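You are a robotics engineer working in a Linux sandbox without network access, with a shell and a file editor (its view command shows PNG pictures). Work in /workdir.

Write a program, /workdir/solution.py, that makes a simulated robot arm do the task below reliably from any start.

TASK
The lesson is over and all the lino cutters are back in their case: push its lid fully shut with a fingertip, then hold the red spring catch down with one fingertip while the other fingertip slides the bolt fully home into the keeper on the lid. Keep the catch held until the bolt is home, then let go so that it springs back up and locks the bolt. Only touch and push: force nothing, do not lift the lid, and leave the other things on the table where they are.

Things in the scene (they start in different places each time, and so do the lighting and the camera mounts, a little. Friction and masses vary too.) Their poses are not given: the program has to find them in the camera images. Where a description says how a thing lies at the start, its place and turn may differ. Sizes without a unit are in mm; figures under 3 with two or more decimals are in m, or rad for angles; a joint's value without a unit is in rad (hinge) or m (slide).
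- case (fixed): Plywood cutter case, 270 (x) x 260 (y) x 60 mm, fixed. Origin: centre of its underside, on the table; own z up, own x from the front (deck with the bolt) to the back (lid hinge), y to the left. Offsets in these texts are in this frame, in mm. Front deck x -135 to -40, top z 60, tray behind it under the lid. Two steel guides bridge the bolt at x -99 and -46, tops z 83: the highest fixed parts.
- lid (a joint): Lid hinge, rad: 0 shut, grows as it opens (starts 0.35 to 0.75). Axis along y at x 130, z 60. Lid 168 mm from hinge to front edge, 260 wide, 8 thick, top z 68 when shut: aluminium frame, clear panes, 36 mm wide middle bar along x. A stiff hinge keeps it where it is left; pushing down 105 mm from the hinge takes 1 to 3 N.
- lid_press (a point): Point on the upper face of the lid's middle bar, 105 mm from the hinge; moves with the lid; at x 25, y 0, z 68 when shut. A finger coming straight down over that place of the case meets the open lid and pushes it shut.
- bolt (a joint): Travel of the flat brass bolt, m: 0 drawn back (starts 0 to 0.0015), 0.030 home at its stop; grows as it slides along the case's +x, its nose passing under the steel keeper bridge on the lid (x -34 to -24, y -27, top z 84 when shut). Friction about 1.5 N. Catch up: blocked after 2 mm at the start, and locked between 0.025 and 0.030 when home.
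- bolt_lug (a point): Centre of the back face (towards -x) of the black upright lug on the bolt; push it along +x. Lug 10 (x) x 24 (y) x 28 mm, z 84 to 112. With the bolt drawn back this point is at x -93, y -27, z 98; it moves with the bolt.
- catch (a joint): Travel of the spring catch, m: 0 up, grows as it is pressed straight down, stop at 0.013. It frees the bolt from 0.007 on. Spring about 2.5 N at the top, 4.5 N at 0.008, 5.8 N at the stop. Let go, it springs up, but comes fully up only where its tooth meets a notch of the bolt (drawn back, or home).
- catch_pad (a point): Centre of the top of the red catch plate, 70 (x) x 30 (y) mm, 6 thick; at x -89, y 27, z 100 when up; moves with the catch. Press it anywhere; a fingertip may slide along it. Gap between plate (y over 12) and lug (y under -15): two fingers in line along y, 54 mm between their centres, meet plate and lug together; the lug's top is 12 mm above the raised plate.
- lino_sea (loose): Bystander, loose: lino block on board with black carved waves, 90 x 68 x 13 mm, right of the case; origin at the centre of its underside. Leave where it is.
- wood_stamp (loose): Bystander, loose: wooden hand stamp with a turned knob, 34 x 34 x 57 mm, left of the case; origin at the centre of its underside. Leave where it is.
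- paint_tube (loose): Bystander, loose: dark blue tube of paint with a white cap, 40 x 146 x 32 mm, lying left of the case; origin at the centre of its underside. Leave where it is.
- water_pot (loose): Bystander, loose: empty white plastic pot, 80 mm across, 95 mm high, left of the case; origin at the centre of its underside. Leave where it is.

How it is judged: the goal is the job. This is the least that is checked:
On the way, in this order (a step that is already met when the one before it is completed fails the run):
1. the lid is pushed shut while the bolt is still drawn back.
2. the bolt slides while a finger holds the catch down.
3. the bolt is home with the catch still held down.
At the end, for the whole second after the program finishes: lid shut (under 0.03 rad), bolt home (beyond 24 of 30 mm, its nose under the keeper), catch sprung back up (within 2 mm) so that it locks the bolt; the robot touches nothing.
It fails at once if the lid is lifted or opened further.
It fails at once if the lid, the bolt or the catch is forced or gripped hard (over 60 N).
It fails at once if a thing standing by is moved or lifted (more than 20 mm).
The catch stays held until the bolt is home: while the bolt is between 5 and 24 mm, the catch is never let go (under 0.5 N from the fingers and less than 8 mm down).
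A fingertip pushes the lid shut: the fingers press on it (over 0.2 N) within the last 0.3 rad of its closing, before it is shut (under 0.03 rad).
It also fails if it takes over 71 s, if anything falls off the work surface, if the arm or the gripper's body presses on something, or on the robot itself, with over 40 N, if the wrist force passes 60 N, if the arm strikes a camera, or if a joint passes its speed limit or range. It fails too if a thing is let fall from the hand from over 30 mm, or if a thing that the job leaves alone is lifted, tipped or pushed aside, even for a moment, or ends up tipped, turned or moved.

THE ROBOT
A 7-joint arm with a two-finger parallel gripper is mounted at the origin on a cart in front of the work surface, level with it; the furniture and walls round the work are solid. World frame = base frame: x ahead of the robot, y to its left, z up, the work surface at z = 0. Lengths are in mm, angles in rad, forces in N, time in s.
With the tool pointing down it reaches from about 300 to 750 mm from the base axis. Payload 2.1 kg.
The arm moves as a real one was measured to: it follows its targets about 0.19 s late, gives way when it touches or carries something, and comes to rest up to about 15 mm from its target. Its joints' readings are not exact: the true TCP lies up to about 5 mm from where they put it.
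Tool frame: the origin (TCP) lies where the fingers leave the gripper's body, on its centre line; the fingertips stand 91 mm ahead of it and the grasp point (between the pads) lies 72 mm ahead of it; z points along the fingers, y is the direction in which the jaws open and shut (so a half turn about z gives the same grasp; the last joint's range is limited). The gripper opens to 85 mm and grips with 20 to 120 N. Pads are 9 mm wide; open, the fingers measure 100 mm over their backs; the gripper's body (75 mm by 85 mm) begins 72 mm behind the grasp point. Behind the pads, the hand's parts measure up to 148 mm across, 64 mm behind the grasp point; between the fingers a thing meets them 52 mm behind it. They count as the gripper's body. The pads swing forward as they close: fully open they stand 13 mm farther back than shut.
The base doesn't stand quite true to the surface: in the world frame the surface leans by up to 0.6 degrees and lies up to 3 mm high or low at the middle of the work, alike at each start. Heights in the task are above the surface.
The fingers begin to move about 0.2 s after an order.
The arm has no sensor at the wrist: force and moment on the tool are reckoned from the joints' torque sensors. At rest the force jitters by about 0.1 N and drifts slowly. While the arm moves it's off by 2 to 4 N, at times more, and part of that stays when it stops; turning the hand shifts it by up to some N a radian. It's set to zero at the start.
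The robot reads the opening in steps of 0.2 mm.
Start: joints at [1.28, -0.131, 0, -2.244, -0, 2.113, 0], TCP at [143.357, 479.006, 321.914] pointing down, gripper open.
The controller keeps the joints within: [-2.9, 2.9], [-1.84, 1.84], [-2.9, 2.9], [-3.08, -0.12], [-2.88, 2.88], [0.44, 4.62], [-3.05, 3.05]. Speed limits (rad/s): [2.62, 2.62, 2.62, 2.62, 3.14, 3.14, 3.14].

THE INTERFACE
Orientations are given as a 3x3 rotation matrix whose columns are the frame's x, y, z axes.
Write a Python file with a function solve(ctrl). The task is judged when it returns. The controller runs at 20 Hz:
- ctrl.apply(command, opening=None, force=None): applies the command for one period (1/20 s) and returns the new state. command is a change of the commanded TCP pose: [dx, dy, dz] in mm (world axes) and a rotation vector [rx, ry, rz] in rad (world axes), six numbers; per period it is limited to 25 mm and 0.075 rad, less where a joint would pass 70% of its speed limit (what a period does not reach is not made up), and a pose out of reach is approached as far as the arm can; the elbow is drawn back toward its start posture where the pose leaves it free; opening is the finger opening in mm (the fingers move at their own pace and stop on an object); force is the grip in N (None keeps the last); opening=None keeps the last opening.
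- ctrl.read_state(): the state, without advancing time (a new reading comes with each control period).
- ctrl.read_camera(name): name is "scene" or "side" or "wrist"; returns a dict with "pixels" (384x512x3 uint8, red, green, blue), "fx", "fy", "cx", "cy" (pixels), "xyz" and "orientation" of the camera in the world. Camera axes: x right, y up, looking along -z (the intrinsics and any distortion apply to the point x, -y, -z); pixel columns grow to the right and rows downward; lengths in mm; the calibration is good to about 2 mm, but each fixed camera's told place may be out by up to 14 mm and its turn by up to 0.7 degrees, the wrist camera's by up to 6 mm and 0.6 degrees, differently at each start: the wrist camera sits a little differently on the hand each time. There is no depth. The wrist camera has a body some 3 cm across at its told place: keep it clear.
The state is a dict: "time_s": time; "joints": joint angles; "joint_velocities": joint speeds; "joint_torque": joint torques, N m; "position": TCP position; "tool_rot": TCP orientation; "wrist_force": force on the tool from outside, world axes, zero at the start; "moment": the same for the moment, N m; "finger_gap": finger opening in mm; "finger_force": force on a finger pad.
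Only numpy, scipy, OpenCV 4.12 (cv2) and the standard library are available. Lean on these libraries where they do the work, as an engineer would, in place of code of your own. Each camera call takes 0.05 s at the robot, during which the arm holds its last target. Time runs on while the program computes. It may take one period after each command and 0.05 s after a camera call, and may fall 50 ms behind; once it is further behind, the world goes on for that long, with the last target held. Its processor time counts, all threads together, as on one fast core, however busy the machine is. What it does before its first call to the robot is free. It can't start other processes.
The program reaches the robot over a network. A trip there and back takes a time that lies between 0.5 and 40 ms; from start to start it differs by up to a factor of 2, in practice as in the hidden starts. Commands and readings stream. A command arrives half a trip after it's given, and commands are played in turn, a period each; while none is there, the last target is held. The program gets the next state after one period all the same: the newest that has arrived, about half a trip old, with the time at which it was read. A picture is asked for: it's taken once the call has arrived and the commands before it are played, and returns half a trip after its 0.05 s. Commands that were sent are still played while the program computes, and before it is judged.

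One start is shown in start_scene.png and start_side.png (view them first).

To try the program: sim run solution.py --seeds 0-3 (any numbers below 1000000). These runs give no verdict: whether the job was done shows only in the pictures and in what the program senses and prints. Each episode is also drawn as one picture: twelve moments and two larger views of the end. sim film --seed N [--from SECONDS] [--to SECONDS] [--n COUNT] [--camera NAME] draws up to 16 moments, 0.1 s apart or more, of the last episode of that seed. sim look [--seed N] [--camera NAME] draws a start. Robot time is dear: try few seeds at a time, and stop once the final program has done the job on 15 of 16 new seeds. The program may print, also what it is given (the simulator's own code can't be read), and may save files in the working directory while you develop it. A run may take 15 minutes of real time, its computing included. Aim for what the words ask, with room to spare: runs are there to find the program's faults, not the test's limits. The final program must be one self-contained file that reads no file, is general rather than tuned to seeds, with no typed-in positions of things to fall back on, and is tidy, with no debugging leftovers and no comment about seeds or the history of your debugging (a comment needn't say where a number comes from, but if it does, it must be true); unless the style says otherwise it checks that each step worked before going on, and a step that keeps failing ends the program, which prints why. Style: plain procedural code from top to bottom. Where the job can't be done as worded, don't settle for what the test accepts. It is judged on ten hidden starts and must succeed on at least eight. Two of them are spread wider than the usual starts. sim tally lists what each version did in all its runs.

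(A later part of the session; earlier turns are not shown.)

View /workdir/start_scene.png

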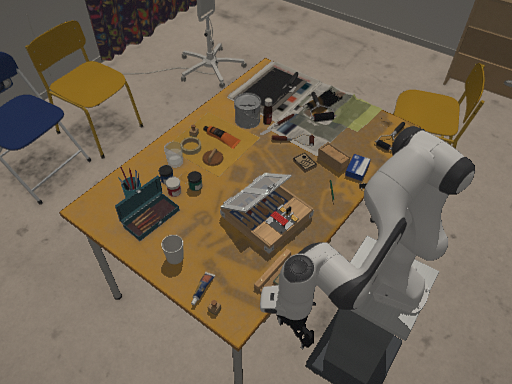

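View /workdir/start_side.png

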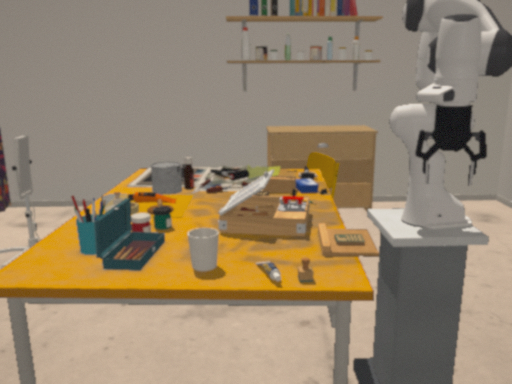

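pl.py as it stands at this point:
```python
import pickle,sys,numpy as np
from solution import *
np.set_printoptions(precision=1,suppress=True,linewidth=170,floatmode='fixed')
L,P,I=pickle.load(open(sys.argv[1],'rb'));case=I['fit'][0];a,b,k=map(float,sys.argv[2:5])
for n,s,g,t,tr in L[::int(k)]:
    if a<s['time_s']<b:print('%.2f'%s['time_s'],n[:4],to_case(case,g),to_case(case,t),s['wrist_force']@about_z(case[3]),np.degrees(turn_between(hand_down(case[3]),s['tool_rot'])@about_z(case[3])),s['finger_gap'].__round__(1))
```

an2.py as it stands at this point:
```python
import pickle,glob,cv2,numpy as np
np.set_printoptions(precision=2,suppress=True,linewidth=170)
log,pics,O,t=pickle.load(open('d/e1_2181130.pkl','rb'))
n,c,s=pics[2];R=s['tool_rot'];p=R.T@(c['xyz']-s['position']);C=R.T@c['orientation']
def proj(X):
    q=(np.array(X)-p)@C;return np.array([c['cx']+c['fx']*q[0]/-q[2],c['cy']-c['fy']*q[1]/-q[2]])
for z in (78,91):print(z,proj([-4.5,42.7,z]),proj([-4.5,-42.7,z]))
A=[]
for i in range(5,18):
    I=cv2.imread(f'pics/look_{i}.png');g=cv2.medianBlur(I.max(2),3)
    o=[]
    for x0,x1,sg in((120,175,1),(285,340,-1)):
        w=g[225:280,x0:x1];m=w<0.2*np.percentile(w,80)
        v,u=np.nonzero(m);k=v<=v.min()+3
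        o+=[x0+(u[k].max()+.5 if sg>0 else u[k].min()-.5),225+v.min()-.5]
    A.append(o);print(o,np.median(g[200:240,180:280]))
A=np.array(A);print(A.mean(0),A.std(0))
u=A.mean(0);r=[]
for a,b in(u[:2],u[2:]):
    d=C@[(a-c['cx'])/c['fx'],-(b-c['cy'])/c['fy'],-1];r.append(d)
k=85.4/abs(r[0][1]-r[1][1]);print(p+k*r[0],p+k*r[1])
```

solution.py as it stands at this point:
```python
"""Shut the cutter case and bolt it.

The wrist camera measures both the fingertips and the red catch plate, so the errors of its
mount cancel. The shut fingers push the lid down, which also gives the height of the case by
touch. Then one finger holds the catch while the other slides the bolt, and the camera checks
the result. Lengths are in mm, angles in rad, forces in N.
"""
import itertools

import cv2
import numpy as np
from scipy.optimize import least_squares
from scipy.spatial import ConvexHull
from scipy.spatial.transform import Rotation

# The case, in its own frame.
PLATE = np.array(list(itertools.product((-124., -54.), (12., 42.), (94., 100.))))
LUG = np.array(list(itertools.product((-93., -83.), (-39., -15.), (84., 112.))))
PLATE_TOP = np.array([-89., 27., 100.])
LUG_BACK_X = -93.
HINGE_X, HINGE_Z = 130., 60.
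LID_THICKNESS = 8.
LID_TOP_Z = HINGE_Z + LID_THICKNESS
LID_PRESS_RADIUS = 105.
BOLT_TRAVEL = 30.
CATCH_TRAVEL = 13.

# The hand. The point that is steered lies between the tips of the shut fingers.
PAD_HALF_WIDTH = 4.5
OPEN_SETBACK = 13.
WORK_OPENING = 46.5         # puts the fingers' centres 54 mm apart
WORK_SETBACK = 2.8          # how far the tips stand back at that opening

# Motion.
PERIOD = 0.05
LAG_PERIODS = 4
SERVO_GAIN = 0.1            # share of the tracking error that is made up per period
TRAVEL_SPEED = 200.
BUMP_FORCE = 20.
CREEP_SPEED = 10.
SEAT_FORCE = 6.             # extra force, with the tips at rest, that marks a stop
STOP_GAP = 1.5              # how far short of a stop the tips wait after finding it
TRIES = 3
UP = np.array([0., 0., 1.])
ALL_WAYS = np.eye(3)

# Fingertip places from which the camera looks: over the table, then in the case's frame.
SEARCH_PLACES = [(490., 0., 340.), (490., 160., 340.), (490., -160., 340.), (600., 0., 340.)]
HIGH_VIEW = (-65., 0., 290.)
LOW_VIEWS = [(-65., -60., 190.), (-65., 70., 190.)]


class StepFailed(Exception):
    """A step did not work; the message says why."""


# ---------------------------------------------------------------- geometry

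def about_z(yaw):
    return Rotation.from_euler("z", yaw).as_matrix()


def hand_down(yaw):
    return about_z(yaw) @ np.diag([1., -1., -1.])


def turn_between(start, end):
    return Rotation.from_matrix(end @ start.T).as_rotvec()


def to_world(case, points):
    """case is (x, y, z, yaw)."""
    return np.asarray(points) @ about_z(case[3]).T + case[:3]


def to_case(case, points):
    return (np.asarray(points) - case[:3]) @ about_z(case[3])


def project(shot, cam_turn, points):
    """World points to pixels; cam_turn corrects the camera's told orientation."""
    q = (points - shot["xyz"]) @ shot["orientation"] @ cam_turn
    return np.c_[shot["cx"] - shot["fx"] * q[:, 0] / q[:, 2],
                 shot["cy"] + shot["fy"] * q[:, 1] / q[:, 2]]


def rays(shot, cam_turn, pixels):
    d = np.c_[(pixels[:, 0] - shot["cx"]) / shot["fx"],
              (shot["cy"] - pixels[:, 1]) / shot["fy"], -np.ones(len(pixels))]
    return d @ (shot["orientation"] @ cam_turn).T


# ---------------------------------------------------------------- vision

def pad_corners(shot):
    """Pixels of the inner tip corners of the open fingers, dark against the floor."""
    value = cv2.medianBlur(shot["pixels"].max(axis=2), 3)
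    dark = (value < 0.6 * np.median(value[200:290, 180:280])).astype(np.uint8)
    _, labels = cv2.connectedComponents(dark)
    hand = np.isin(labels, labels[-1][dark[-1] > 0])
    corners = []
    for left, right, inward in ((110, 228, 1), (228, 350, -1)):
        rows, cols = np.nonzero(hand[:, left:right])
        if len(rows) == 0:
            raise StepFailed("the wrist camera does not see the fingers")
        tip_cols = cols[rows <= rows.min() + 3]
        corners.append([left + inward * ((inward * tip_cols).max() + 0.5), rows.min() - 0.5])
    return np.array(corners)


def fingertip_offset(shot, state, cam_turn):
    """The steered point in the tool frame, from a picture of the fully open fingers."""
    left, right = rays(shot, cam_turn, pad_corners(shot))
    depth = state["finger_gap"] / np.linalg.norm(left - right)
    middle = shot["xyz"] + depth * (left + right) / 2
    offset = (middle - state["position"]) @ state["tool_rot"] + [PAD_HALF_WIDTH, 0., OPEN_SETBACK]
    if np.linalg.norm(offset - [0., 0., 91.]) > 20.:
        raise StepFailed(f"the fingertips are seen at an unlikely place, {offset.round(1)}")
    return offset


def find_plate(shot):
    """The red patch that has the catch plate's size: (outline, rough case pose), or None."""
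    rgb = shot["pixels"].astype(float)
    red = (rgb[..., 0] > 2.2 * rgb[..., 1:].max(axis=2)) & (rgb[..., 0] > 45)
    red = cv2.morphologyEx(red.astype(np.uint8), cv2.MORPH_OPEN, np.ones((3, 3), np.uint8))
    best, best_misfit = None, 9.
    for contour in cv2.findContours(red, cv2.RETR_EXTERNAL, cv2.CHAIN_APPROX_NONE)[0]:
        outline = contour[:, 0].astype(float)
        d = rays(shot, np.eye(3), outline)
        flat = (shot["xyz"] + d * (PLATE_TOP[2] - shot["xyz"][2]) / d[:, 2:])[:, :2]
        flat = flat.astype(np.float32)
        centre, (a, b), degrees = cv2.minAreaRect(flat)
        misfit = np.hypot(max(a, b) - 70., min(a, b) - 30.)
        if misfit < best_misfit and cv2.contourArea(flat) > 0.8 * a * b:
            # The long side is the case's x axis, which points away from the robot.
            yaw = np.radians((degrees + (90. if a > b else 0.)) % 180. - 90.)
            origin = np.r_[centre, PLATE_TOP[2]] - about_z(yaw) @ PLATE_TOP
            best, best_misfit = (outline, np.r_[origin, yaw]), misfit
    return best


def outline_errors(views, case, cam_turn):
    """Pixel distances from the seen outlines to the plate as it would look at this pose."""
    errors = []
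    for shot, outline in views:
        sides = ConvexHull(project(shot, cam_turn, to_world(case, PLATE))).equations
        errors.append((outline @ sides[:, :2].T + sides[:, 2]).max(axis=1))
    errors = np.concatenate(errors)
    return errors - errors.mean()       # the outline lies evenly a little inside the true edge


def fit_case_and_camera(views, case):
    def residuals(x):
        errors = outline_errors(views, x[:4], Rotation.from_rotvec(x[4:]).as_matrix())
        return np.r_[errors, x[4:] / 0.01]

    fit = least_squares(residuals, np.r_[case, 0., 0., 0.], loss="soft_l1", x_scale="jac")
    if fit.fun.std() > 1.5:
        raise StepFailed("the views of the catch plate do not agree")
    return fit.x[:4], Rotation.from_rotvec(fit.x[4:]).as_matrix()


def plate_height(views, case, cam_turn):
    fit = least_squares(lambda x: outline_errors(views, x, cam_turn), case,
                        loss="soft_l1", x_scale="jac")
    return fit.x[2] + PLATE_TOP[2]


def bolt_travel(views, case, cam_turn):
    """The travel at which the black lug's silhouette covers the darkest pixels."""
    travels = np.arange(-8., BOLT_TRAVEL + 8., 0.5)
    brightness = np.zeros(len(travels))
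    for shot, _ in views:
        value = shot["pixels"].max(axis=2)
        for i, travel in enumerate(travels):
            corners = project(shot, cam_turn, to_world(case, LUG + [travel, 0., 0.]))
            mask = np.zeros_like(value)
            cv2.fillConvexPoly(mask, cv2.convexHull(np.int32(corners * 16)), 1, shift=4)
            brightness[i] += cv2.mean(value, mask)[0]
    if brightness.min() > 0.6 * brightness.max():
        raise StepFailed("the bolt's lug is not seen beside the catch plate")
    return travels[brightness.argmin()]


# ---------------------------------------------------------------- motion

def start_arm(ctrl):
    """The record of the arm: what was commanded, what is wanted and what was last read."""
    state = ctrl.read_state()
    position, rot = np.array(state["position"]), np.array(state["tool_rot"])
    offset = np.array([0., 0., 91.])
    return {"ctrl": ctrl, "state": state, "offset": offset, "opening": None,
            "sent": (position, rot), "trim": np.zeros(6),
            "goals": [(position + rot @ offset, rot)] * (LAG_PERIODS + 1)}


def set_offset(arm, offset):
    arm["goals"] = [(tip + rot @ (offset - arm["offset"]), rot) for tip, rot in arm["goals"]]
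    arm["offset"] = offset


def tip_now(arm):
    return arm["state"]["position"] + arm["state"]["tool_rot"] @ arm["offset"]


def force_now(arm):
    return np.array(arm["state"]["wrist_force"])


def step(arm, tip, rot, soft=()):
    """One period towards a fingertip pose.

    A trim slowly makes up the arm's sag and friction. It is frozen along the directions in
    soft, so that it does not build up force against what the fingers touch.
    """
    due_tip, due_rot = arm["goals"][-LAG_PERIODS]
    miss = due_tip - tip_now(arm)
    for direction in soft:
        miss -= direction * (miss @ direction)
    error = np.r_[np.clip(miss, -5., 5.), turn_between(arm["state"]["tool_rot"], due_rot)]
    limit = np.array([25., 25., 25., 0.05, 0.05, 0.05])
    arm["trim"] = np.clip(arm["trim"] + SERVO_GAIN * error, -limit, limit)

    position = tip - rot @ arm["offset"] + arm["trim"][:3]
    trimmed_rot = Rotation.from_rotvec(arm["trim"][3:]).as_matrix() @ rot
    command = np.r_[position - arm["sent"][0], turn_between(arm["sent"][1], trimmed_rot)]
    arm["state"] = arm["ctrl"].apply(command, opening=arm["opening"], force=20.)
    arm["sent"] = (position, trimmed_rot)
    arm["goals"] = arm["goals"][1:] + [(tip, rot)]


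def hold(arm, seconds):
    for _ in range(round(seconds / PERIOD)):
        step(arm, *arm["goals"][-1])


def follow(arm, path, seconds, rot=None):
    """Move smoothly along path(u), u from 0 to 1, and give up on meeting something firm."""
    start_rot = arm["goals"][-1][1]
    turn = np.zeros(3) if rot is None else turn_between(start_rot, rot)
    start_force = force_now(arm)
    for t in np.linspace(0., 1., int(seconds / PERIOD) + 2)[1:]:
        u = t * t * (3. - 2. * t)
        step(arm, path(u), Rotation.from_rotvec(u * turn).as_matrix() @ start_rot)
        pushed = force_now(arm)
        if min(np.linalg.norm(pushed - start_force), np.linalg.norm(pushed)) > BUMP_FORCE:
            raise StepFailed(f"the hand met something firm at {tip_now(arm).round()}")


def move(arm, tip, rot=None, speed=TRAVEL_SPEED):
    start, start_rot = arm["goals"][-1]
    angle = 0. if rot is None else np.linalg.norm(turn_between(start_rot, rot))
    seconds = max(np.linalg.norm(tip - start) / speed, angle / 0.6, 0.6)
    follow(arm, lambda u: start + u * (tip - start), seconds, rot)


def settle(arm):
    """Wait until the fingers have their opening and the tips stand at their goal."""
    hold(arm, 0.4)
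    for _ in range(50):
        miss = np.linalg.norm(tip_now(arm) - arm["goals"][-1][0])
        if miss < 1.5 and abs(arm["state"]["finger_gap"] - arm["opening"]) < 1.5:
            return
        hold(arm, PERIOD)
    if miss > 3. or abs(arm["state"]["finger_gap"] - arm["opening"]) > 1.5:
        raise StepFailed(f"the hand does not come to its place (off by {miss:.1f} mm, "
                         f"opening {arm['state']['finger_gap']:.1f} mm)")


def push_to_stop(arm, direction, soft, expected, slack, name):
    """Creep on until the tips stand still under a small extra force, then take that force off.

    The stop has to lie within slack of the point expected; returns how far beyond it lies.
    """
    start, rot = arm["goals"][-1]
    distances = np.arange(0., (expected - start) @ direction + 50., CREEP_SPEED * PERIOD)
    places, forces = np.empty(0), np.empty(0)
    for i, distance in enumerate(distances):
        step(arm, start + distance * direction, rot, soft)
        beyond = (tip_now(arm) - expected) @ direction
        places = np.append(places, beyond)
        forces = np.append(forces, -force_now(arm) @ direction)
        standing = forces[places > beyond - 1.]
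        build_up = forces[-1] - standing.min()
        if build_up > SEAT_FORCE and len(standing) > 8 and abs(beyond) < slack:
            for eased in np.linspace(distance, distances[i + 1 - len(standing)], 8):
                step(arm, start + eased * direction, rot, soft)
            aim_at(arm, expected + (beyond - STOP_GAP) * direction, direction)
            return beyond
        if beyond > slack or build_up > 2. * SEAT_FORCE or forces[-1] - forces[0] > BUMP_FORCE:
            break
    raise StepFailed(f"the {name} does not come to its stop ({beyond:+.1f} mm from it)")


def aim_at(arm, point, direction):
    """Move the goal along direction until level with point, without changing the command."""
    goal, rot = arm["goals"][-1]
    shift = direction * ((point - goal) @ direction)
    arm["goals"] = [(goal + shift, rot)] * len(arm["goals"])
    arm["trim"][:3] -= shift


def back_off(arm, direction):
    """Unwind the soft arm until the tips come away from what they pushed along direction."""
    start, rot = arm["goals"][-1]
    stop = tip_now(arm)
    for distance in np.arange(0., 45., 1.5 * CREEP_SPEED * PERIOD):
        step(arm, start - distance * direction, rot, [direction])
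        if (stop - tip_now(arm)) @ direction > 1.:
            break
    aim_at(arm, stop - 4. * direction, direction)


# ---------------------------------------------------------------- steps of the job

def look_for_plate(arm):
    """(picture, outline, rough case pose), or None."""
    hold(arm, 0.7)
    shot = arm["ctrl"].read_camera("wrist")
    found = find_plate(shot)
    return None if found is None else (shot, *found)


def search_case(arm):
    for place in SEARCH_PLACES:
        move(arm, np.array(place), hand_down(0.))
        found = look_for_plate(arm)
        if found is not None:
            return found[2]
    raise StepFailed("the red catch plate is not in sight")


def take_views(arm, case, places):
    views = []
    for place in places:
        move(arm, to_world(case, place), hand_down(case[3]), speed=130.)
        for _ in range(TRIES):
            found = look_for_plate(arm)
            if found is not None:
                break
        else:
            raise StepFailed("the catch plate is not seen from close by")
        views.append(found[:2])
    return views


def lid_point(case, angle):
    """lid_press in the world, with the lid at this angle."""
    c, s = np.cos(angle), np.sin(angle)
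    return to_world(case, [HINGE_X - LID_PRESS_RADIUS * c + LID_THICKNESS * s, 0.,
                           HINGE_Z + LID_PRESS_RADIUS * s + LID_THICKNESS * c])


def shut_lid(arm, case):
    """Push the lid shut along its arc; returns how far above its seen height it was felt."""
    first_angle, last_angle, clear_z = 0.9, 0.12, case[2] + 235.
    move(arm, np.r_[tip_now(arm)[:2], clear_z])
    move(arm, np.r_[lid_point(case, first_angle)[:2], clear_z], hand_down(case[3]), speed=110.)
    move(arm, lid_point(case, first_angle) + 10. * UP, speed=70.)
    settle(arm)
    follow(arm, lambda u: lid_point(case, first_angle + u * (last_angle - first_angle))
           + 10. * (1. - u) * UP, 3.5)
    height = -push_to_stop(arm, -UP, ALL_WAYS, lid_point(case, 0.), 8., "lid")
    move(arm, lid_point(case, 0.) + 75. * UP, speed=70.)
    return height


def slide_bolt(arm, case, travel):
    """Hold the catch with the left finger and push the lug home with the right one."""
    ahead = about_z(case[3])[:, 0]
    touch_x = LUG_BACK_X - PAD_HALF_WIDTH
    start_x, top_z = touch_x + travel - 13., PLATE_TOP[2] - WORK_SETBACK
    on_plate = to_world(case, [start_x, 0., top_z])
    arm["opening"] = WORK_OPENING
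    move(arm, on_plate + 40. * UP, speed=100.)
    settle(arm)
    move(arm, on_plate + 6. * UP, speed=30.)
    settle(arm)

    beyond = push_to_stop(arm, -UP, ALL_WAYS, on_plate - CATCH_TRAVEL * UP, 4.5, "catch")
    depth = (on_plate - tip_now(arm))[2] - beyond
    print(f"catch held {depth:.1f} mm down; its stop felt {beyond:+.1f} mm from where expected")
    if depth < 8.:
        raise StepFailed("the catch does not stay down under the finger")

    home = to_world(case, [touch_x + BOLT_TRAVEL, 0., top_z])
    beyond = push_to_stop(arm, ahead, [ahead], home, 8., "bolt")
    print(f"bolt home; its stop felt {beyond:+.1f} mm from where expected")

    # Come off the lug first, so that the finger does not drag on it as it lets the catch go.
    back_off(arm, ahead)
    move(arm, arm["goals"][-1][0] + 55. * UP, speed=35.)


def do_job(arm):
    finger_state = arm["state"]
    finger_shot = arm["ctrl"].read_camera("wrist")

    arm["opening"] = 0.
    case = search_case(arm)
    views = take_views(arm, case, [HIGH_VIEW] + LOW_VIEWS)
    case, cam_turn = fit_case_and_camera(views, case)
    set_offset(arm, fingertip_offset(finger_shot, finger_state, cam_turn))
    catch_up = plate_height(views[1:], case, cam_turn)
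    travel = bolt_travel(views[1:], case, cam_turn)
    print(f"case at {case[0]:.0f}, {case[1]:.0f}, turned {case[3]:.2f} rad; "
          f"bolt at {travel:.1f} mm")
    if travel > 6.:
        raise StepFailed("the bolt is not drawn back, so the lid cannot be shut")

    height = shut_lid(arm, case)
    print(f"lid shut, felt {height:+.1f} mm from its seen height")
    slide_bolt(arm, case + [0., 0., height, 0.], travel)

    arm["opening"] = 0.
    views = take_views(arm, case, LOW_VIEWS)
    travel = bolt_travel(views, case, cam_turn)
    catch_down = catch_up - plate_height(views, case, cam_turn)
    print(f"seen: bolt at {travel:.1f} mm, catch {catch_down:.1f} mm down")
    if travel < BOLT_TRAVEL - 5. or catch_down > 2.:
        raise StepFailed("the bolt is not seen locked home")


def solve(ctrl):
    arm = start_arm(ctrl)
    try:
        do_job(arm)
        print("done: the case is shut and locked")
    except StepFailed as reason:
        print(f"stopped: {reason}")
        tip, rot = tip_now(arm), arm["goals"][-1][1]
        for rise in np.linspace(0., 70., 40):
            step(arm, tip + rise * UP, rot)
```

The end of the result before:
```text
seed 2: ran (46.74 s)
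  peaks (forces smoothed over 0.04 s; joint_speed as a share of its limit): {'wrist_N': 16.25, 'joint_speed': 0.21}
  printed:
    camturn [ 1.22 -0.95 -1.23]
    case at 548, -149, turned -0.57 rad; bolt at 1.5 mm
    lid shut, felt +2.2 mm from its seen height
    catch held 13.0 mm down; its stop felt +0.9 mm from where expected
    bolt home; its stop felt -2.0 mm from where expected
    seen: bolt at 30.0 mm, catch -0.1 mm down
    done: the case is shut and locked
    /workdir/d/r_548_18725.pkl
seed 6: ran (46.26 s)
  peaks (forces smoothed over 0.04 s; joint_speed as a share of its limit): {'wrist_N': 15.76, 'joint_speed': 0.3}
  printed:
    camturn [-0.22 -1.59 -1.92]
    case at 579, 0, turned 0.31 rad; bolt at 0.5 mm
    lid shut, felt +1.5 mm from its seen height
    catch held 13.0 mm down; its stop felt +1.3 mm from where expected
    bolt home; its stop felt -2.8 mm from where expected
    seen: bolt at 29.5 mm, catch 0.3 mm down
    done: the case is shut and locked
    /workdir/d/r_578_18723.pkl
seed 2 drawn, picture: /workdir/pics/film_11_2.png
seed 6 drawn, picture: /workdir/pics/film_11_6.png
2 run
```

```bash
cd /workdir; python3 pl.py d/r_548_18725.pkl 29 43 3; sim film --seed 2 --from 13 --to 18 --n 12 --camera side;  sim film --seed 2 --from 27 --to 42 --n 12 --camera wrist
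```

```text
29.02 push [-109.0   -0.0   80.9] [-112.8   -1.3   93.6] [ 0.5 -3.1  4.0] [ 0.0 -0.1  0.0] 46.4
29.17 push [-109.0   -0.0   79.4] [-112.8   -1.3   92.5] [ 0.8 -3.5  4.4] [ 0.0 -0.0  0.0] 46.4
29.32 push [-109.0   -0.0   77.9] [-112.8   -1.2   91.4] [ 0.3 -3.8  4.4] [ 0.0 -0.0  0.0] 46.4
29.47 push [-109.0   -0.0   76.4] [-112.8   -1.2   90.3] [-0.1 -3.8  5.3] [ 0.0 -0.0  0.0] 46.4
29.62 push [-109.0   -0.0   74.9] [-112.8   -1.2   89.1] [-0.6 -3.9  5.5] [ 0.0 -0.0  0.1] 46.4
29.77 push [-109.0   -0.0   73.4] [-112.8   -1.2   88.0] [-0.8 -4.2  5.8] [ 0.0 -0.0  0.1] 46.4
29.92 push [-109.0   -0.0   71.9] [-112.8   -1.1   86.9] [-1.1 -4.5  5.7] [ 0.0 -0.0  0.1] 46.4
30.07 push [-109.0   -0.0   70.4] [-112.8   -1.1   85.8] [-1.1 -4.5  6.6] [ 0.0 -0.0  0.1] 46.4
30.22 push [-109.0   -0.0   68.9] [-112.9   -1.1   85.6] [-2.4 -4.8  9.5] [ 0.0 -0.0  0.1] 46.4
30.37 push [-109.0   -0.0   67.4] [-112.9   -1.1   85.6] [-2.4 -4.9  9.7] [ 0.0 -0.0  0.1] 46.4
30.52 push [-109.0   -0.0   65.9] [-112.9   -1.0   85.6] [-3.0 -5.1 11.0] [ 0.0 -0.1  0.1] 46.4
30.67 push [-109.0   -0.0   64.4] [-112.9   -1.0   85.5] [-3.5 -5.4 12.3] [ 0.0 -0.1  0.1] 46.4
30.82 push [-109.0   -0.0   66.3] [-112.9   -1.0   85.5] [-3.7 -5.4 13.1] [ 0.1 -0.1  0.1] 46.4
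30.97 push [-109.0   -0.0   69.1] [-112.9   -1.0   85.5] [-3.7 -5.5 13.1] [ 0.1 -0.1  0.1] 46.4
31.12 push [-109.0   -0.0   87.0] [-112.9   -1.0   85.5] [-3.6 -5.5 12.7] [ 0.1 -0.1  0.1] 46.4
31.27 push [-107.5   -0.0   87.0] [-112.9   -1.0   85.5] [-3.6 -5.4 12.1] [ 0.1 -0.1  0.1] 46.4
31.42 push [-106.0    0.0   87.0] [-112.8   -1.0   85.5] [-3.7 -5.3 12.1] [ 0.1 -0.1  0.1] 46.4
31.57 push [-104.5   -0.0   87.0] [-112.8   -1.0   85.6] [-4.2 -5.3 11.7] [ 0.1 -0.1  0.1] 46.4
31.72 push [-103.0   -0.0   87.0] [-112.7   -1.0   85.6] [-4.7 -5.4 11.4] [ 0.1 -0.1  0.1] 46.4
31.87 push [-101.5    0.0   87.0] [-112.7   -1.0   85.7] [-5.2 -5.4 11.0] [ 0.1 -0.1  0.1] 46.4
32.02 push [-100.0   -0.0   87.0] [-112.6   -0.9   85.7] [-5.8 -5.5 10.6] [ 0.1 -0.1  0.1] 46.4
32.17 push [-98.5   0.0  87.0] [-112.5   -0.9   85.7] [-6.2 -5.5 10.1] [ 0.1 -0.1  0.1] 46.4
32.32 push [-97.0   0.0  87.0] [-112.5   -0.9   85.8] [-6.7 -5.6  9.7] [ 0.1 -0.1  0.1] 46.4
32.47 push [-95.5  -0.0  87.0] [-112.4   -0.9   85.8] [-7.0 -5.7  9.0] [ 0.1 -0.1  0.1] 46.4
32.62 push [-94.0   0.0  87.0] [-112.4   -0.9   85.9] [-7.5 -6.1  9.0] [0.0 0.0 0.1] 46.4
32.77 push [-92.5  -0.0  87.0] [-112.3   -0.9   85.9] [-8.2 -6.0  9.3] [-0.1  0.2  0.1] 46.4
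32.92 push [-91.0  -0.0  87.0] [-112.3   -0.9   85.9] [-8.9 -6.0  9.6] [-0.1  0.4  0.1] 46.4
33.07 push [-89.5   0.0  87.0] [-112.2   -0.9   86.0] [-9.5 -6.1 10.0] [-0.2  0.5  0.1] 46.4
33.22 push [-88.0  -0.0  87.0] [-112.0   -0.9   86.0] [-5.8 -5.7  6.5] [-0.2  0.6  0.1] 46.4
33.37 push [-86.5  -0.0  87.0] [-107.0   -0.0   86.7] [-5.6 -4.7  5.4] [-0.1  0.3 -0.0] 46.4
33.52 push [-85.0   0.0  87.0] [-103.3    0.7   86.3] [-6.1 -4.0  4.9] [-0.1  0.3 -0.1] 46.4
33.67 push [-83.5  -0.0  87.0] [-102.4    1.0   86.0] [-10.6  -5.6  10.2] [-0.1  0.3 -0.1] 46.4
33.82 push [-82.0   0.0  87.0] [-102.4    1.0   86.0] [-10.6  -5.5  10.2] [-0.1  0.3 -0.1] 46.4
33.97 push [-80.5   0.0  87.0] [-102.3    1.0   86.0] [-10.9  -5.4   9.8] [-0.1  0.3 -0.1] 46.4
34.12 push [-79.0  -0.0  87.0] [-102.2    0.9   86.0] [-11.0  -5.0   9.2] [-0.1  0.3  0.0] 46.4
34.27 push [-77.5   0.0  87.0] [-99.0   1.1  87.2] [-5.9 -3.6  4.7] [-0.0  0.1 -0.1] 46.4
34.42 push [-76.0  -0.0  87.0] [-96.3   1.2  87.2] [-6.7 -2.9  5.1] [ 0.0 -0.0 -0.2] 46.4
34.57 push [-74.5  -0.0  87.0] [-94.7   1.2  87.2] [-6.5 -3.0  4.8] [ 0.0 -0.1 -0.3] 46.4
34.72 push [-73.0   0.0  87.0] [-93.4   1.2  87.2] [-7.0 -3.1  4.6] [ 0.0 -0.1 -0.2] 46.4
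34.87 push [-71.5  -0.0  87.0] [-91.8   1.3  87.2] [-7.1 -3.5  5.0] [ 0.0 -0.1 -0.2] 46.4
35.02 push [-70.0  -0.0  87.0] [-90.2   1.2  87.2] [-7.3 -3.7  4.9] [ 0.1 -0.2 -0.1] 46.4
35.17 push [-68.5   0.0  87.0] [-88.5   1.3  87.2] [-7.5 -3.7  4.7] [ 0.1 -0.2 -0.0] 46.4
35.32 push [-67.0   0.0  87.0] [-86.7   1.3  87.2] [-6.6 -2.7  5.0] [ 0.1 -0.3  0.0] 46.4
35.47 push [-65.5  -0.0  87.0] [-84.9   1.3  87.3] [-6.6 -3.4  4.9] [ 0.1 -0.3  0.0] 46.4
35.62 push [-64.0  -0.0  87.0] [-83.1   1.3  87.3] [-6.2 -3.0  4.7] [ 0.1 -0.4  0.1] 46.4
35.77 push [-62.5  -0.0  87.0] [-81.2   1.3  87.3] [-5.8 -2.2  5.0] [ 0.1 -0.5  0.1] 46.4
35.92 push [-61.0   0.0  87.0] [-79.4   1.3  87.3] [-5.5 -2.0  5.0] [ 0.1 -0.5  0.1] 46.4
36.07 push [-59.5   0.0  87.0] [-78.0   1.3  87.3] [-6.0 -1.8  5.1] [ 0.1 -0.4  0.1] 46.4
36.22 push [-58.0  -0.0  87.0] [-76.8   1.2  87.3] [-6.5 -1.7  5.0] [ 0.1 -0.3  0.1] 46.4
36.37 push [-56.5   0.0  87.0] [-75.5   1.2  87.2] [-7.4 -1.7  5.2] [ 0.0 -0.2  0.1] 46.4
36.52 push [-55.0   0.0  87.0] [-74.1   1.1  87.3] [-7.5 -1.8  5.6] [-0.0 -0.1  0.1] 46.4
36.67 push [-53.5  -0.0  87.0] [-72.7   1.1  87.3] [-7.1 -2.2  5.7] [-0.0 -0.1  0.1] 46.4
36.82 push [-52.0   0.0  87.0] [-71.2   1.1  87.3] [-6.8 -1.5  5.7] [-0.0 -0.1  0.1] 46.4
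36.97 push [-50.5  -0.0  87.0] [-69.7   1.0  87.3] [-8.3 -1.0  6.8] [-0.0 -0.0  0.1] 46.4
37.12 push [-49.0   0.0  87.0] [-69.7   1.0  87.2] [-8.3 -0.6  6.9] [-0.1  0.1  0.1] 46.4
37.27 push [-47.5  -0.0  87.0] [-69.7   0.9  87.3] [-8.9 -0.1  6.8] [-0.1  0.3  0.1] 46.4
37.42 push [-46.0  -0.0  87.0] [-69.7   0.9  87.3] [-9.9  0.2  7.2] [-0.2  0.4  0.1] 46.4
37.57 push [-44.5   0.0  87.0] [-69.7   0.9  87.3] [-10.6   0.3   7.8] [-0.2  0.4  0.1] 46.4
37.72 push [-43.0   0.0  87.0] [-69.6   0.8  87.2] [-11.2   0.5   8.2] [-0.2  0.5  0.1] 46.4
37.87 push [-41.5  -0.0  87.0] [-69.6   0.8  87.2] [-11.9   0.6   8.7] [-0.2  0.5  0.1] 46.4
38.02 push [-40.0   0.0  87.0] [-69.5   0.8  87.3] [-12.7   0.8   9.0] [-0.2  0.5  0.1] 46.4
38.17 push [-43.1   0.0  87.0] [-69.5   0.8  87.2] [-13.3   0.8   9.2] [-0.2  0.5  0.0] 46.4
38.32 push [-47.9   0.0  87.0] [-69.5   0.8  87.2] [-13.3   0.8   9.2] [-0.2  0.5  0.0] 46.4
38.47 back [-71.0   0.0  87.0] [-69.6   0.7  87.2] [-11.9   1.1   9.9] [-0.2  0.5  0.0] 46.4
38.62 back [-73.3   0.0  87.0] [-69.7   0.7  87.1] [-11.2   1.4  10.2] [-0.2  0.6  0.0] 46.4
38.77 back [-75.5   0.0  87.0] [-69.8   0.7  87.1] [-10.2   1.8  10.3] [-0.2  0.6  0.0] 46.4
38.92 back [-77.8   0.0  87.0] [-69.8   0.7  87.1] [-9.5  2.2 10.1] [-0.2  0.5  0.0] 46.4
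39.07 back [-80.0   0.0  87.0] [-69.8   0.7  87.1] [-8.5  2.5  8.7] [-0.1  0.2  0.1] 46.4
39.22 back [-82.3   0.0  87.0] [-69.8   0.7  86.1] [-8.3  1.8 10.9] [-0.0 -0.1  0.1] 46.4
39.37 back [-84.5   0.0  87.0] [-69.9   0.8  86.1] [-5.7  1.2  6.8] [ 0.1 -0.4  0.1] 46.4
39.52 back [-86.8   0.0  87.0] [-69.9   0.8  86.1] [-4.9  1.5  6.5] [ 0.2 -0.6  0.1] 46.4
39.67 back [-89.0   0.0  87.0] [-70.0   0.8  86.1] [-3.7  1.6  5.5] [ 0.2 -0.7  0.1] 46.4
39.82 back [-91.3   0.0  87.0] [-70.1   0.7  86.1] [-2.7  2.0  4.9] [ 0.2 -0.8  0.1] 46.4
39.97 back [-93.5   0.0  87.0] [-70.2   0.7  86.1] [-1.9  2.0  4.3] [ 0.3 -0.8  0.1] 46.4
40.12 back [-95.8   0.0  87.0] [-70.2   0.7  86.5] [-0.9  2.0  4.0] [ 0.3 -0.9  0.1] 46.4
40.27 back [-98.0   0.0  87.0] [-70.3   0.7  87.3] [0.6 1.7 4.1] [ 0.3 -0.9  0.1] 46.4
40.42 back [-100.3    0.0   87.0] [-70.4   0.7  88.0] [1.6 2.3 3.5] [ 0.3 -1.0  0.1] 46.4
40.57 back [-102.5   -0.0   87.0] [-70.5   0.6  88.5] [2.3 1.8 3.3] [ 0.3 -1.0  0.1] 46.4
40.72 foll [-73.6  -0.0  87.2] [-70.8   0.5  88.7] [3.2 0.6 3.2] [ 0.3 -1.1  0.1] 46.4
40.87 foll [-73.6  -0.0  89.4] [-71.4  -0.1  88.4] [2.9 0.9 3.1] [ 0.3 -1.0  0.0] 46.4
41.02 foll [-73.6  -0.0  93.8] [-71.5  -0.2  88.9] [2.6 1.0 2.9] [ 0.3 -1.0  0.0] 46.4
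41.17 foll [-73.6  -0.0  99.8] [-71.5  -0.2  90.6] [3.1 0.2 2.4] [ 0.4 -1.1  0.0] 46.4
41.32 foll [-73.6  -0.0 106.9] [-73.3  -1.4  94.1] [ 2.8 -0.3  1.6] [ 0.3 -0.9 -0.0] 46.4
41.47 foll [-73.6  -0.0 114.5] [-77.8  -3.9  99.2] [ 1.5 -1.6 -0.4] [ 0.0 -0.1 -0.2] 46.4
41.62 foll [-73.6  -0.0 122.2] [-84.6  -6.7 103.5] [ 0.3 -1.4 -2.2] [-0.4  1.0 -0.2] 46.4
41.77 foll [-73.6  -0.0 129.3] [-86.8  -7.4 109.7] [-1.3 -2.7 -1.8] [-0.5  1.2 -0.2] 46.4
41.92 foll [-73.6  -0.0 135.3] [-86.2  -7.2 118.2] [-1.7 -2.3 -1.6] [-0.4  1.0 -0.2] 46.4
42.07 foll [-73.6  -0.0 139.7] [-84.4  -6.6 126.8] [-1.8 -1.2 -0.9] [-0.2  0.6 -0.2] 46.4
42.22 foll [-73.6  -0.0 141.9] [-82.7  -6.0 133.7] [-1.4 -2.2 -0.2] [-0.1  0.3 -0.2] 46.4
42.37 foll [-72.9  -4.4 145.6] [-81.3  -5.5 138.3] [-0.9 -2.5  0.9] [-0.0  0.1 -0.2] 46.4
42.52 foll [-70.4 -22.6 160.1] [-80.3  -6.1 141.8] [-0.3 -1.1  0.7] [-0.0  0.1 -0.2] 41.7
42.67 foll [-67.2 -44.4 177.6] [-77.2 -16.1 151.5] [ 0.1 -1.0  0.6] [-0.1  0.3 -0.2] 19.4
42.82 foll [-65.2 -58.8 189.1] [-70.7 -37.3 169.5] [-1.4 -2.7 -0.3] [ 0.1  0.3 -0.3] 0.2
42.97 hold [-65.0 -60.0 190.0] [-65.5 -57.7 187.8] [-1.2 -4.3  0.1] [ 0.4 -0.0 -0.5] 0.0
picture: /workdir/pics/part_0_2.png
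picture: /workdir/pics/part_1_2.png
```

View /workdir/pics/part_0_2.png

View /workdir/pics/part_1_2.png

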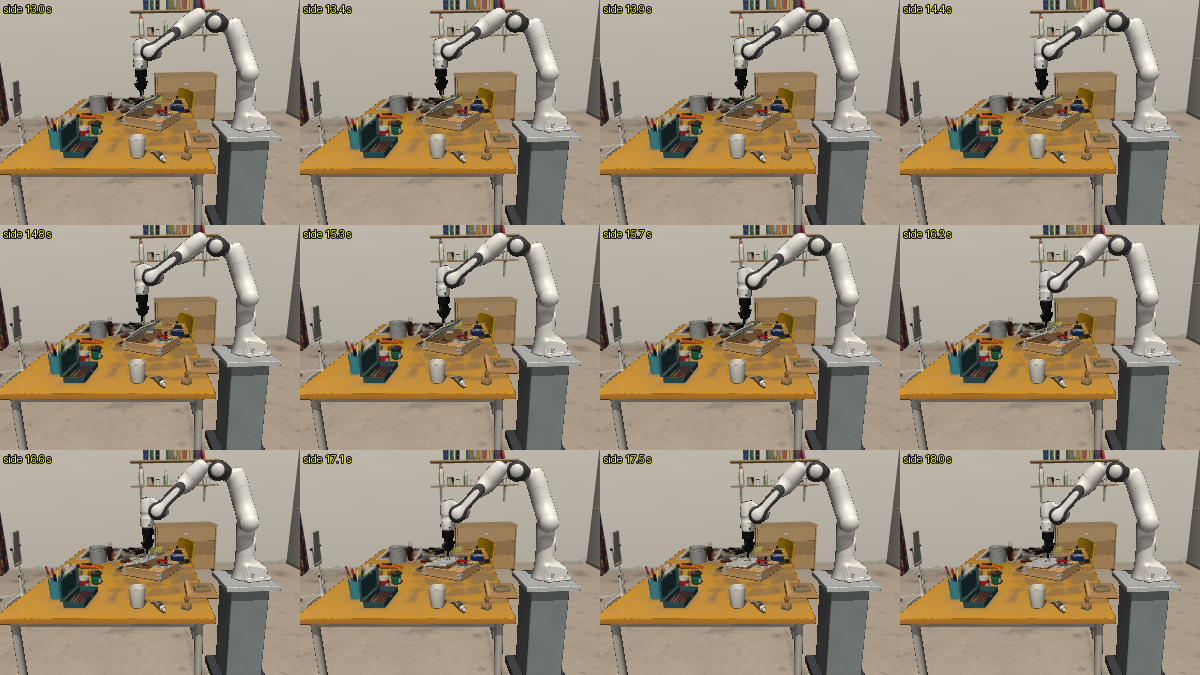

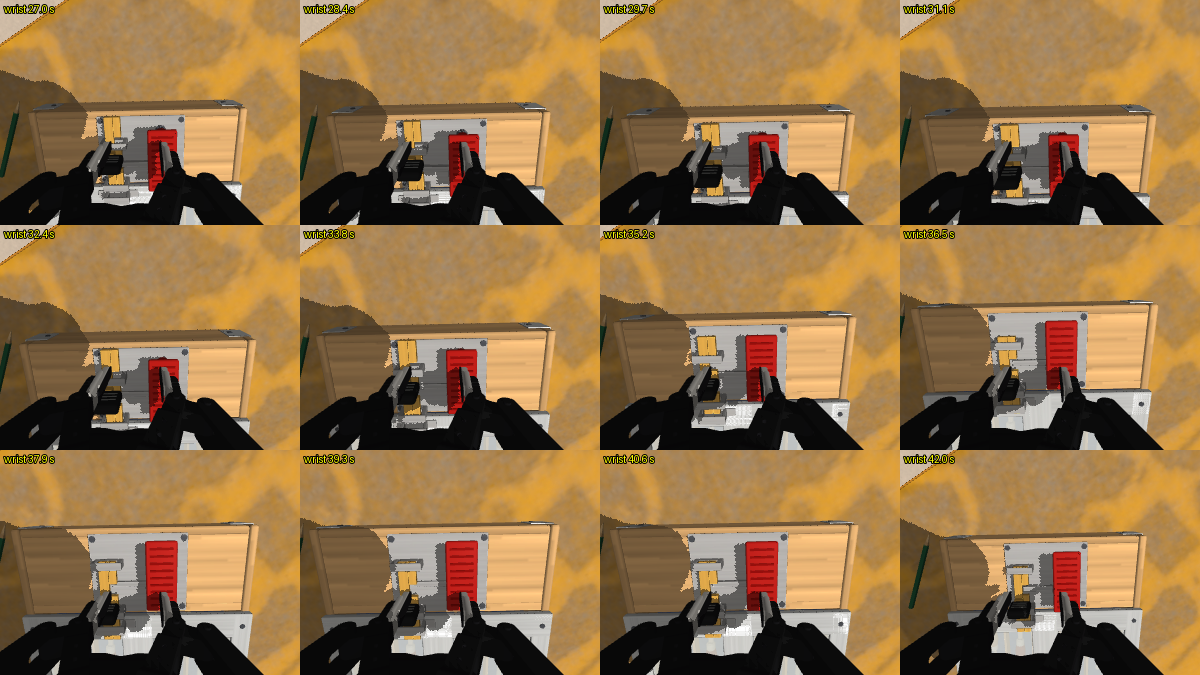

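```bash
cd /workdir; python3 - <<'E'
s=open('solution.py').read()
a=s.index('def push_to_stop');b=s.index('# ---------------------------------------------------------------- steps of the job')
s=s[:a]+'''def push_to_stop(arm, direction, soft, expected, slack, name):
    """Creep on until the tips stand still under a small extra force.

    The stop has to lie within slack of the point expected; returns how far beyond it lies.
    """
    start, rot = arm["goals"][-1]
    places, forces = np.empty(0), np.empty(0)
    for distance in np.arange(0., (expected - start) @ direction + 60., CREEP_SPEED * PERIOD):
        step(arm, start + distance * direction, rot, soft)
        beyond = (tip_now(arm) - expected) @ direction
        places = np.append(places, beyond)
        forces = np.append(forces, -force_now(arm) @ direction)
        standing = forces[places > beyond - 1.]
        build_up = forces[-1] - standing.min()
        if build_up > SEAT_FORCE and len(standing) > 8 and abs(beyond) < slack:
            return beyond
        if beyond > slack or build_up > JAM_FORCE or forces[-1] - forces[0] > BUMP_FORCE:
            break
    raise StepFailed(f"the {name} does not come to its stop ({beyond:+.1f} mm from it)")


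def ease_off(arm):
    """Take the extra force off a downward press, and hold the tips just above the stop."""
    start, rot = arm["goals"][-1]
    stop_z, pressed = tip_now(arm)[2], force_now(arm)[2]
    for rise in np.arange(0., 25., CREEP_SPEED * PERIOD):
        step(arm, start + rise * UP, rot, ALL_WAYS)
        if tip_now(arm)[2] > stop_z + 0.3 or force_now(arm)[2] < pressed - SEAT_FORCE + 2.:
            break
    # The goal moves up to the tips and the trim takes over the difference.
    goal = arm["goals"][-1][0]
    shift = (stop_z + STOP_GAP - goal[2]) * UP
    arm["goals"] = [(goal + shift, rot)] * len(arm["goals"])
    arm["trim"][:3] -= shift


def unwind(arm, direction):
    """Draw the goal back behind the tips, so that the soft arm stops pushing along direction."""
    start, rot = arm["goals"][-1]
    lead = (start - tip_now(arm)) @ direction + 4.
    for distance in np.r_[np.linspace(0., lead, 20), [lead] * LAG_PERIODS]:
        step(arm, start - distance * direction, rot, [direction])


'''+s[b:]
s=s.replace('back_off(arm, ahead)','unwind(arm, ahead)')
s=s.replace('''"lid")
''','''"lid")
    ease_off(arm)
''').replace('''"catch")
''','''"catch")
    ease_off(arm)
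''')
s=s.replace('BUMP_FORCE = 20.\n','').replace("STOP_GAP = 1.5 ","JAM_FORCE = 14.             # the same short of the stop: something is in the way\nBUMP_FORCE = 22.            # ends any move\nSTOP_GAP = 1.5 ").replace("how far short of a stop the tips wait after finding it","how far above its stop the catch is held")
s=s.replace("Come off the lug first","Stop pushing first")
open('solution.py','w').write(s)
E
cat solution.py wrap.txt > dev.py; sim run dev.py --seeds 2,3,11,14
cat > st.py <<'E'
import pickle,sys,numpy as np
from solution import *
np.set_printoptions(precision=1,suppress=True,linewidth=170,floatmode='fixed')
for f in sys.argv[1:]:
    L,P,I=pickle.load(open(f,'rb'));case,ct=I['fit']
    N=np.array([l[0] for l in L]);T=np.array([to_case(case,l[3]) for l in L]);F=np.array([l[1]['wrist_force']@about_z(case[3]) for l in L])
    k=np.flatnonzero(N=='push_to_stop');seg=np.split(k,np.flatnonzero(np.diff(k)>1)+1)
    stop=T[seg[1][-1],2];b=seg[2]
    bu=[(-F[i,0])-(-F[b[0]:i+1,0][T[b[0]:i+1,0]>T[i,0]-1]).min() for i in b if T[i,0]<T[b[-1],0]-2]
    m=b[T[b,0]>T[b[-1],0]-28]
    u=np.flatnonzero(N=='unwind')[-1];r=T[u:u+35]
    print(f,'lid',T[seg[0][-1]],'catch at',T[seg[1][-1]],'depth in slide',np.array([13-(T[m,2].max()-stop),13-(T[m,2].min()-stop)]),'y',T[m,1].min().round(1),T[m,1].max().round(1),'prebuild %.1f'%max(bu),'release',(r-r[0]).min(0)[:2],(r-r[0]).max(0)[:2])
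E
```

```bash
cd /workdir; python3 st.py $(ls -t d/r_*|head -4)
```

```text
seed 2: ran (47.74 s)
  peaks (forces smoothed over 0.04 s; joint_speed as a share of its limit): {'wrist_N': 16.54, 'joint_speed': 0.22}
  printed:
    camturn [ 1.22 -0.95 -1.23]
    case at 548, -149, turned -0.57 rad; bolt at 1.5 mm
    lid shut, felt +2.2 mm from its seen height
    catch held 12.8 mm down; its stop felt +0.9 mm from where expected
    bolt home; its stop felt -2.0 mm from where expected
    seen: bolt at 30.5 mm, catch -0.1 mm down
    done: the case is shut and locked
    /workdir/d/r_548_18835.pkl
seed 3: ran (47.62 s)
  peaks (forces smoothed over 0.04 s; joint_speed as a share of its limit): {'wrist_N': 15.28, 'joint_speed': 0.27}
  printed:
    camturn [-0.17 -1.7  -1.89]
    case at 578, -41, turned 0.25 rad; bolt at 0.5 mm
    lid shut, felt +1.1 mm from its seen height
    catch held 12.8 mm down; its stop felt +1.3 mm from where expected
    bolt home; its stop felt -2.6 mm from where expected
    seen: bolt at 29.5 mm, catch 0.5 mm down
    done: the case is shut and locked
    /workdir/d/r_578_18834.pkl
seed 11: ran (47.96 s)
  peaks (forces smoothed over 0.04 s; joint_speed as a share of its limit): {'wrist_N': 15.39, 'joint_speed': 0.21}
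  printed:
    camturn [ 1.35 -0.51 -1.23]
    case at 546, -110, turned -0.60 rad; bolt at 1.0 mm
    lid shut, felt +1.4 mm from its seen height
    catch held 12.8 mm down; its stop felt +0.9 mm from where expected
    bolt home; its stop felt -2.4 mm from where expected
    seen: bolt at 29.5 mm, catch 0.3 mm down
    done: the case is shut and locked
    /workdir/d/r_545_18835.pkl
seed 14: ran (48.31 s)
  peaks (forces smoothed over 0.04 s; joint_speed as a share of its limit): {'wrist_N': 15.5, 'joint_speed': 0.27}
  printed:
    camturn [-0.86 -1.5  -1.67]
    case at 531, -118, turned 0.34 rad; bolt at 1.5 mm
    lid shut, felt +0.4 mm from its seen height
    catch held 12.8 mm down; its stop felt +1.3 mm from where expected
    bolt home; its stop felt -2.4 mm from where expected
    seen: bolt at 31.0 mm, catch 0.3 mm down
    done: the case is shut and locked
    /workdir/d/r_531_18837.pkl
seed 2 drawn, picture: /workdir/pics/film_15_2.png
seed 3 drawn, picture: /workdir/pics/film_15_3.png
seed 11 drawn, picture: /workdir/pics/film_15_11.png
seed 14 drawn, picture: /workdir/pics/film_15_14.png
4 run
```

```text
d/r_531_18837.pkl lid [23.9  0.4 68.4] catch at [-111.7    3.1   83.3] depth in slide [11.1 11.4] y -2.2 0.2 prebuild 2.6 release [-8.2 -0.1] [0.1 5.8]
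d/r_545_18835.pkl lid [24.4 -0.8 69.4] catch at [-113.2   -1.2   84.7] depth in slide [11.2 11.7] y -0.3 1.9 prebuild 2.8 release [-11.2  -5.6] [0.1 0.1]
d/r_548_18835.pkl lid [23.9 -0.6 70.2] catch at [-112.7   -1.1   85.5] depth in slide [11.2 11.5] y 0.5 1.2 prebuild 3.0 release [-10.2  -7.2] [0.1 0.1]
d/r_578_18834.pkl lid [22.5  0.9 69.1] catch at [-114.0    1.4   84.0] depth in slide [11.1 11.7] y -1.6 -0.1 prebuild 2.5 release [-10.3  -0.1] [0.1 5.5]
```

```bash
cd /workdir; sed -i 's/lead = (start - tip_now(arm)) @ direction + 4\./lead = (start - tip_now(arm)) @ direction/; s/Draw the goal back behind the tips/Draw the goal back to the tips/' solution.py
cat > vm.py <<'E'
import pickle,glob,numpy as np,cv2
import solution as S
from solution import *
np.set_printoptions(precision=2,suppress=True,linewidth=170)
for f in sorted(glob.glob('d/r_*')):
    L,P,I=pickle.load(open(f,'rb'));case,ct=I['fit']
    if len(P)<7:continue
    lo=[];rr=[]
    for p in P[1:]:
        o=find_plate(p)[0];m=np.zeros((384,512),np.uint8);cv2.fillPoly(m,[o.astype(np.int32)],1);m=cv2.erode(m,np.ones((3,3)))
        q=p['pixels'][m>0].astype(float);lo.append(np.percentile(q[:,0],2));rr.append(np.percentile(q[:,0]/(q[:,1:].max(1)+.1),2))
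    rat=[]
    for V in (P[3:5],P[5:7]):
        b=[]
        for t in np.arange(-8,38,.5):
            x=0
            for sh in V:
                m=np.zeros((384,512),np.uint8);cv2.fillConvexPoly(m,cv2.convexHull(np.int32(project(sh,ct,to_world(case,LUG+[t,0,0]))*16)),1,shift=4);x+=cv2.mean(sh['pixels'].max(2),m)[0]
            b.append(x)
        rat.append(min(b)/max(b))
    out=[]
    for g in ([.55,.55,.55],[1.5,1.5,1.5],[.85,1,1.2],[1.2,1,.8]):
        Q=[dict(p,pixels=np.clip(p['pixels']*np.array(g),0,255).astype(np.uint8)) for p in P]
        try:
            c0=find_plate(Q[1])[1];V=[(q,find_plate(q)[0]) for q in Q[2:5]];c,t=fit_case_and_camera(V,c0)
            out.append(round(float(np.linalg.norm(c[:3]-case[:3])+0*bolt_travel(V[1:],c,t)),1))
            assert abs(pad_corners(Q[0])-pad_corners(P[0])).max()<2
        except Exception as e:out.append(repr(e)[:30])
    print(f,'minR',min(lo),'ratio %.1f'%min(rr),'lug',np.array(rat),out)
for i in range(5,18):print(pad_corners({'pixels':cv2.imread(f'pics/look_{i}.png')}).ravel())
E
python3 vm.py
```

```text
d/r_531_18837.pkl minR 69.80000000000001 ratio 3.3 lug [0.4  0.34] [0.4, 0.1, 0.6, 0.8]
d/r_545_18835.pkl minR 108.98000000000002 ratio 6.3 lug [0.25 0.29] [0.4, 0.2, 0.2, 0.4]
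d/r_548_18725.pkl minR 104.0 ratio 5.1 lug [0.29 0.27] [1.0, 0.2, 0.4, 0.5]
d/r_548_18835.pkl minR 103.0 ratio 5.1 lug [0.29 0.27] [1.0, 0.2, 0.4, 0.5]
d/r_570_18490.pkl minR 72.0 ratio 3.0 lug [0.33 0.33] [0.1, 0.3, 0.5, 0.2]
d/r_574_18490.pkl minR 51.0 ratio 5.0 lug [0.27 0.37] ['TypeError("\'NoneType\' object i', 0.5, 0.6, 0.5]
d/r_578_18723.pkl minR 70.53999999999999 ratio 4.8 lug [0.25 0.28] [0.7, 0.1, 0.7, 0.4]
d/r_578_18834.pkl minR 58.0 ratio 4.8 lug [0.35 0.32] ['TypeError("\'NoneType\' object i', 0.0, 0.2, 0.8]
[148.5 251.5 312.5 250.5]
[149.5 250.5 310.5 251.5]
[144.5 245.5 309.5 245.5]
[148.5 239.5 307.5 238.5]
[149.5 234.5 311.5 234.5]
[146.5 248.5 313.5 247.5]
[142.5 246.5 306.5 245.5]
[142.5 246.5 305.5 247.5]
[149.5 244.5 314.5 244.5]
[141.5 248.5 300.5 247.5]
[152.5 250.5 311.5 250.5]
[142.5 243.5 309.5 243.5]
[150.5 245.5 315.5 246.5]
```

```bash
cd /workdir; python3 - <<'E'
s=open('solution.py').read()
s=s.replace('''    red = (rgb[..., 0] > 2.2 * rgb[..., 1:].max(axis=2)) & (rgb[..., 0] > 45)
''','''    red = (rgb[..., 0] > 2.2 * rgb[..., 1:].max(axis=2)) & (rgb[..., 0] > 22)
''').replace('> 0.6 * brightness.max()','> 0.7 * brightness.max()')
open('solution.py','w').write(s)
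E
python3 vm.py | head -8; sim run solution.py --seeds 100-107
```

```text
d/r_531_18837.pkl minR 69.80000000000001 ratio 3.3 lug [0.4  0.34] [0.4, 0.1, 0.6, 0.8]
d/r_545_18835.pkl minR 108.98000000000002 ratio 6.3 lug [0.25 0.29] [0.1, 0.2, 0.2, 0.4]
d/r_548_18725.pkl minR 103.0 ratio 5.1 lug [0.29 0.27] [0.1, 0.2, 0.4, 0.5]
d/r_548_18835.pkl minR 103.0 ratio 5.1 lug [0.29 0.27] [0.1, 0.2, 0.4, 0.5]
d/r_570_18490.pkl minR 72.0 ratio 3.0 lug [0.33 0.33] [0.1, 0.3, 0.5, 0.2]
d/r_574_18490.pkl minR 51.0 ratio 5.0 lug [0.27 0.37] [0.0, 0.5, 0.6, 0.5]
d/r_578_18723.pkl minR 70.53999999999999 ratio 4.8 lug [0.25 0.28] [0.1, 0.1, 0.7, 0.4]
d/r_578_18834.pkl minR 58.0 ratio 4.8 lug [0.35 0.32] [0.5, 0.0, 0.2, 0.8]
seed 100: ran (47.55 s)
  peaks (forces smoothed over 0.04 s; joint_speed as a share of its limit): {'wrist_N': 14.91, 'joint_speed': 0.22}
  printed:
    case at 585, -46, turned -0.33 rad; bolt at 0.5 mm
    lid shut, felt +1.4 mm from its seen height
    catch held 12.8 mm down; its stop felt +1.1 mm from where expected
    bolt home; its stop felt -1.6 mm from where expected
    seen: bolt at 29.5 mm, catch 0.3 mm down
    done: the case is shut and locked
seed 101: ran (46.88 s)
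  peaks (forces smoothed over 0.04 s; joint_speed as a share of its limit): {'wrist_N': 15.49, 'joint_speed': 0.24}
  printed:
    case at 590, -16, turned 0.05 rad; bolt at 1.0 mm
    lid shut, felt +2.2 mm from its seen height
    catch held 12.8 mm down; its stop felt +1.3 mm from where expected
    bolt home; its stop felt -3.1 mm from where expected
    seen: bolt at 29.5 mm, catch 0.2 mm down
    done: the case is shut and locked
seed 102: ran (47.79 s)
  peaks (forces smoothed over 0.04 s; joint_speed as a share of its limit): {'wrist_N': 15.0, 'joint_speed': 0.26}
  printed:
    case at 577, -46, turned -0.59 rad; bolt at 1.0 mm
    lid shut, felt +2.5 mm from its seen height
    catch held 12.8 mm down; its stop felt +0.9 mm from where expected
    bolt home; its stop felt -2.7 mm from where expected
    seen: bolt at 30.0 mm, catch 0.5 mm down
    done: the case is shut and locked
seed 103: ran (47.59 s)
  peaks (forces smoothed over 0.04 s; joint_speed as a share of its limit): {'wrist_N': 17.52, 'joint_speed': 0.22}
  printed:
    case at 555, -115, turned -0.28 rad; bolt at 0.0 mm
    lid shut, felt +2.2 mm from its seen height
    catch held 12.8 mm down; its stop felt +1.1 mm from where expected
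    bolt home; its stop felt -2.7 mm from where expected
    seen: bolt at 30.0 mm, catch -0.3 mm down
    done: the case is shut and locked
seed 104: ran (47.48 s)
  peaks (forces smoothed over 0.04 s; joint_speed as a share of its limit): {'wrist_N': 15.72, 'joint_speed': 0.23}
  printed:
    case at 613, -13, turned -0.38 rad; bolt at 1.0 mm
    lid shut, felt +2.2 mm from its seen height
    catch held 12.8 mm down; its stop felt +1.1 mm from where expected
    bolt home; its stop felt -2.8 mm from where expected
    seen: bolt at 29.0 mm, catch 0.3 mm down
    done: the case is shut and locked
seed 105: ran (48.23 s)
  peaks (forces smoothed over 0.04 s; joint_speed as a share of its limit): {'wrist_N': 16.35, 'joint_speed': 0.22}
  printed:
    case at 566, 172, turned -0.05 rad; bolt at -0.5 mm
    lid shut, felt +2.5 mm from its seen height
    catch held 12.7 mm down; its stop felt +1.2 mm from where expected
    bolt home; its stop felt -3.3 mm from where expected
    seen: bolt at 30.5 mm, catch 0.0 mm down
    done: the case is shut and locked
seed 106: ran (47.53 s)
  peaks (forces smoothed over 0.04 s; joint_speed as a share of its limit): {'wrist_N': 16.44, 'joint_speed': 0.22}
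  printed:
    case at 559, 22, turned -0.05 rad; bolt at 0.0 mm
    lid shut, felt +2.0 mm from its seen height
    catch held 12.8 mm down; its stop felt +1.2 mm from where expected
    bolt home; its stop felt -2.3 mm from where expected
    seen: bolt at 32.0 mm, catch 0.2 mm down
    done: the case is shut and locked
seed 107: ran (47.34 s)
  peaks (forces smoothed over 0.04 s; joint_speed as a share of its limit): {'wrist_N': 17.01, 'joint_speed': 0.21}
  printed:
    case at 547, 39, turned -0.13 rad; bolt at -0.5 mm
    lid shut, felt +2.1 mm from its seen height
    catch held 12.8 mm down; its stop felt +1.1 mm from where expected
    bolt home; its stop felt -2.5 mm from where expected
    seen: bolt at 29.5 mm, catch 0.4 mm down
    done: the case is shut and locked
seed 100 drawn, picture: /workdir/pics/film_23_100.png
seed 101 drawn, picture: /workdir/pics/film_23_101.png
seed 102 drawn, picture: /workdir/pics/film_23_102.png
seed 103 drawn, picture: /workdir/pics/film_23_103.png
seed 104 drawn, picture: /workdir/pics/film_23_104.png
seed 105 drawn, picture: /workdir/pics/film_23_105.png
seed 106 drawn, picture: /workdir/pics/film_23_106.png
seed 107 drawn, picture: /workdir/pics/film_23_107.png
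8 run
```

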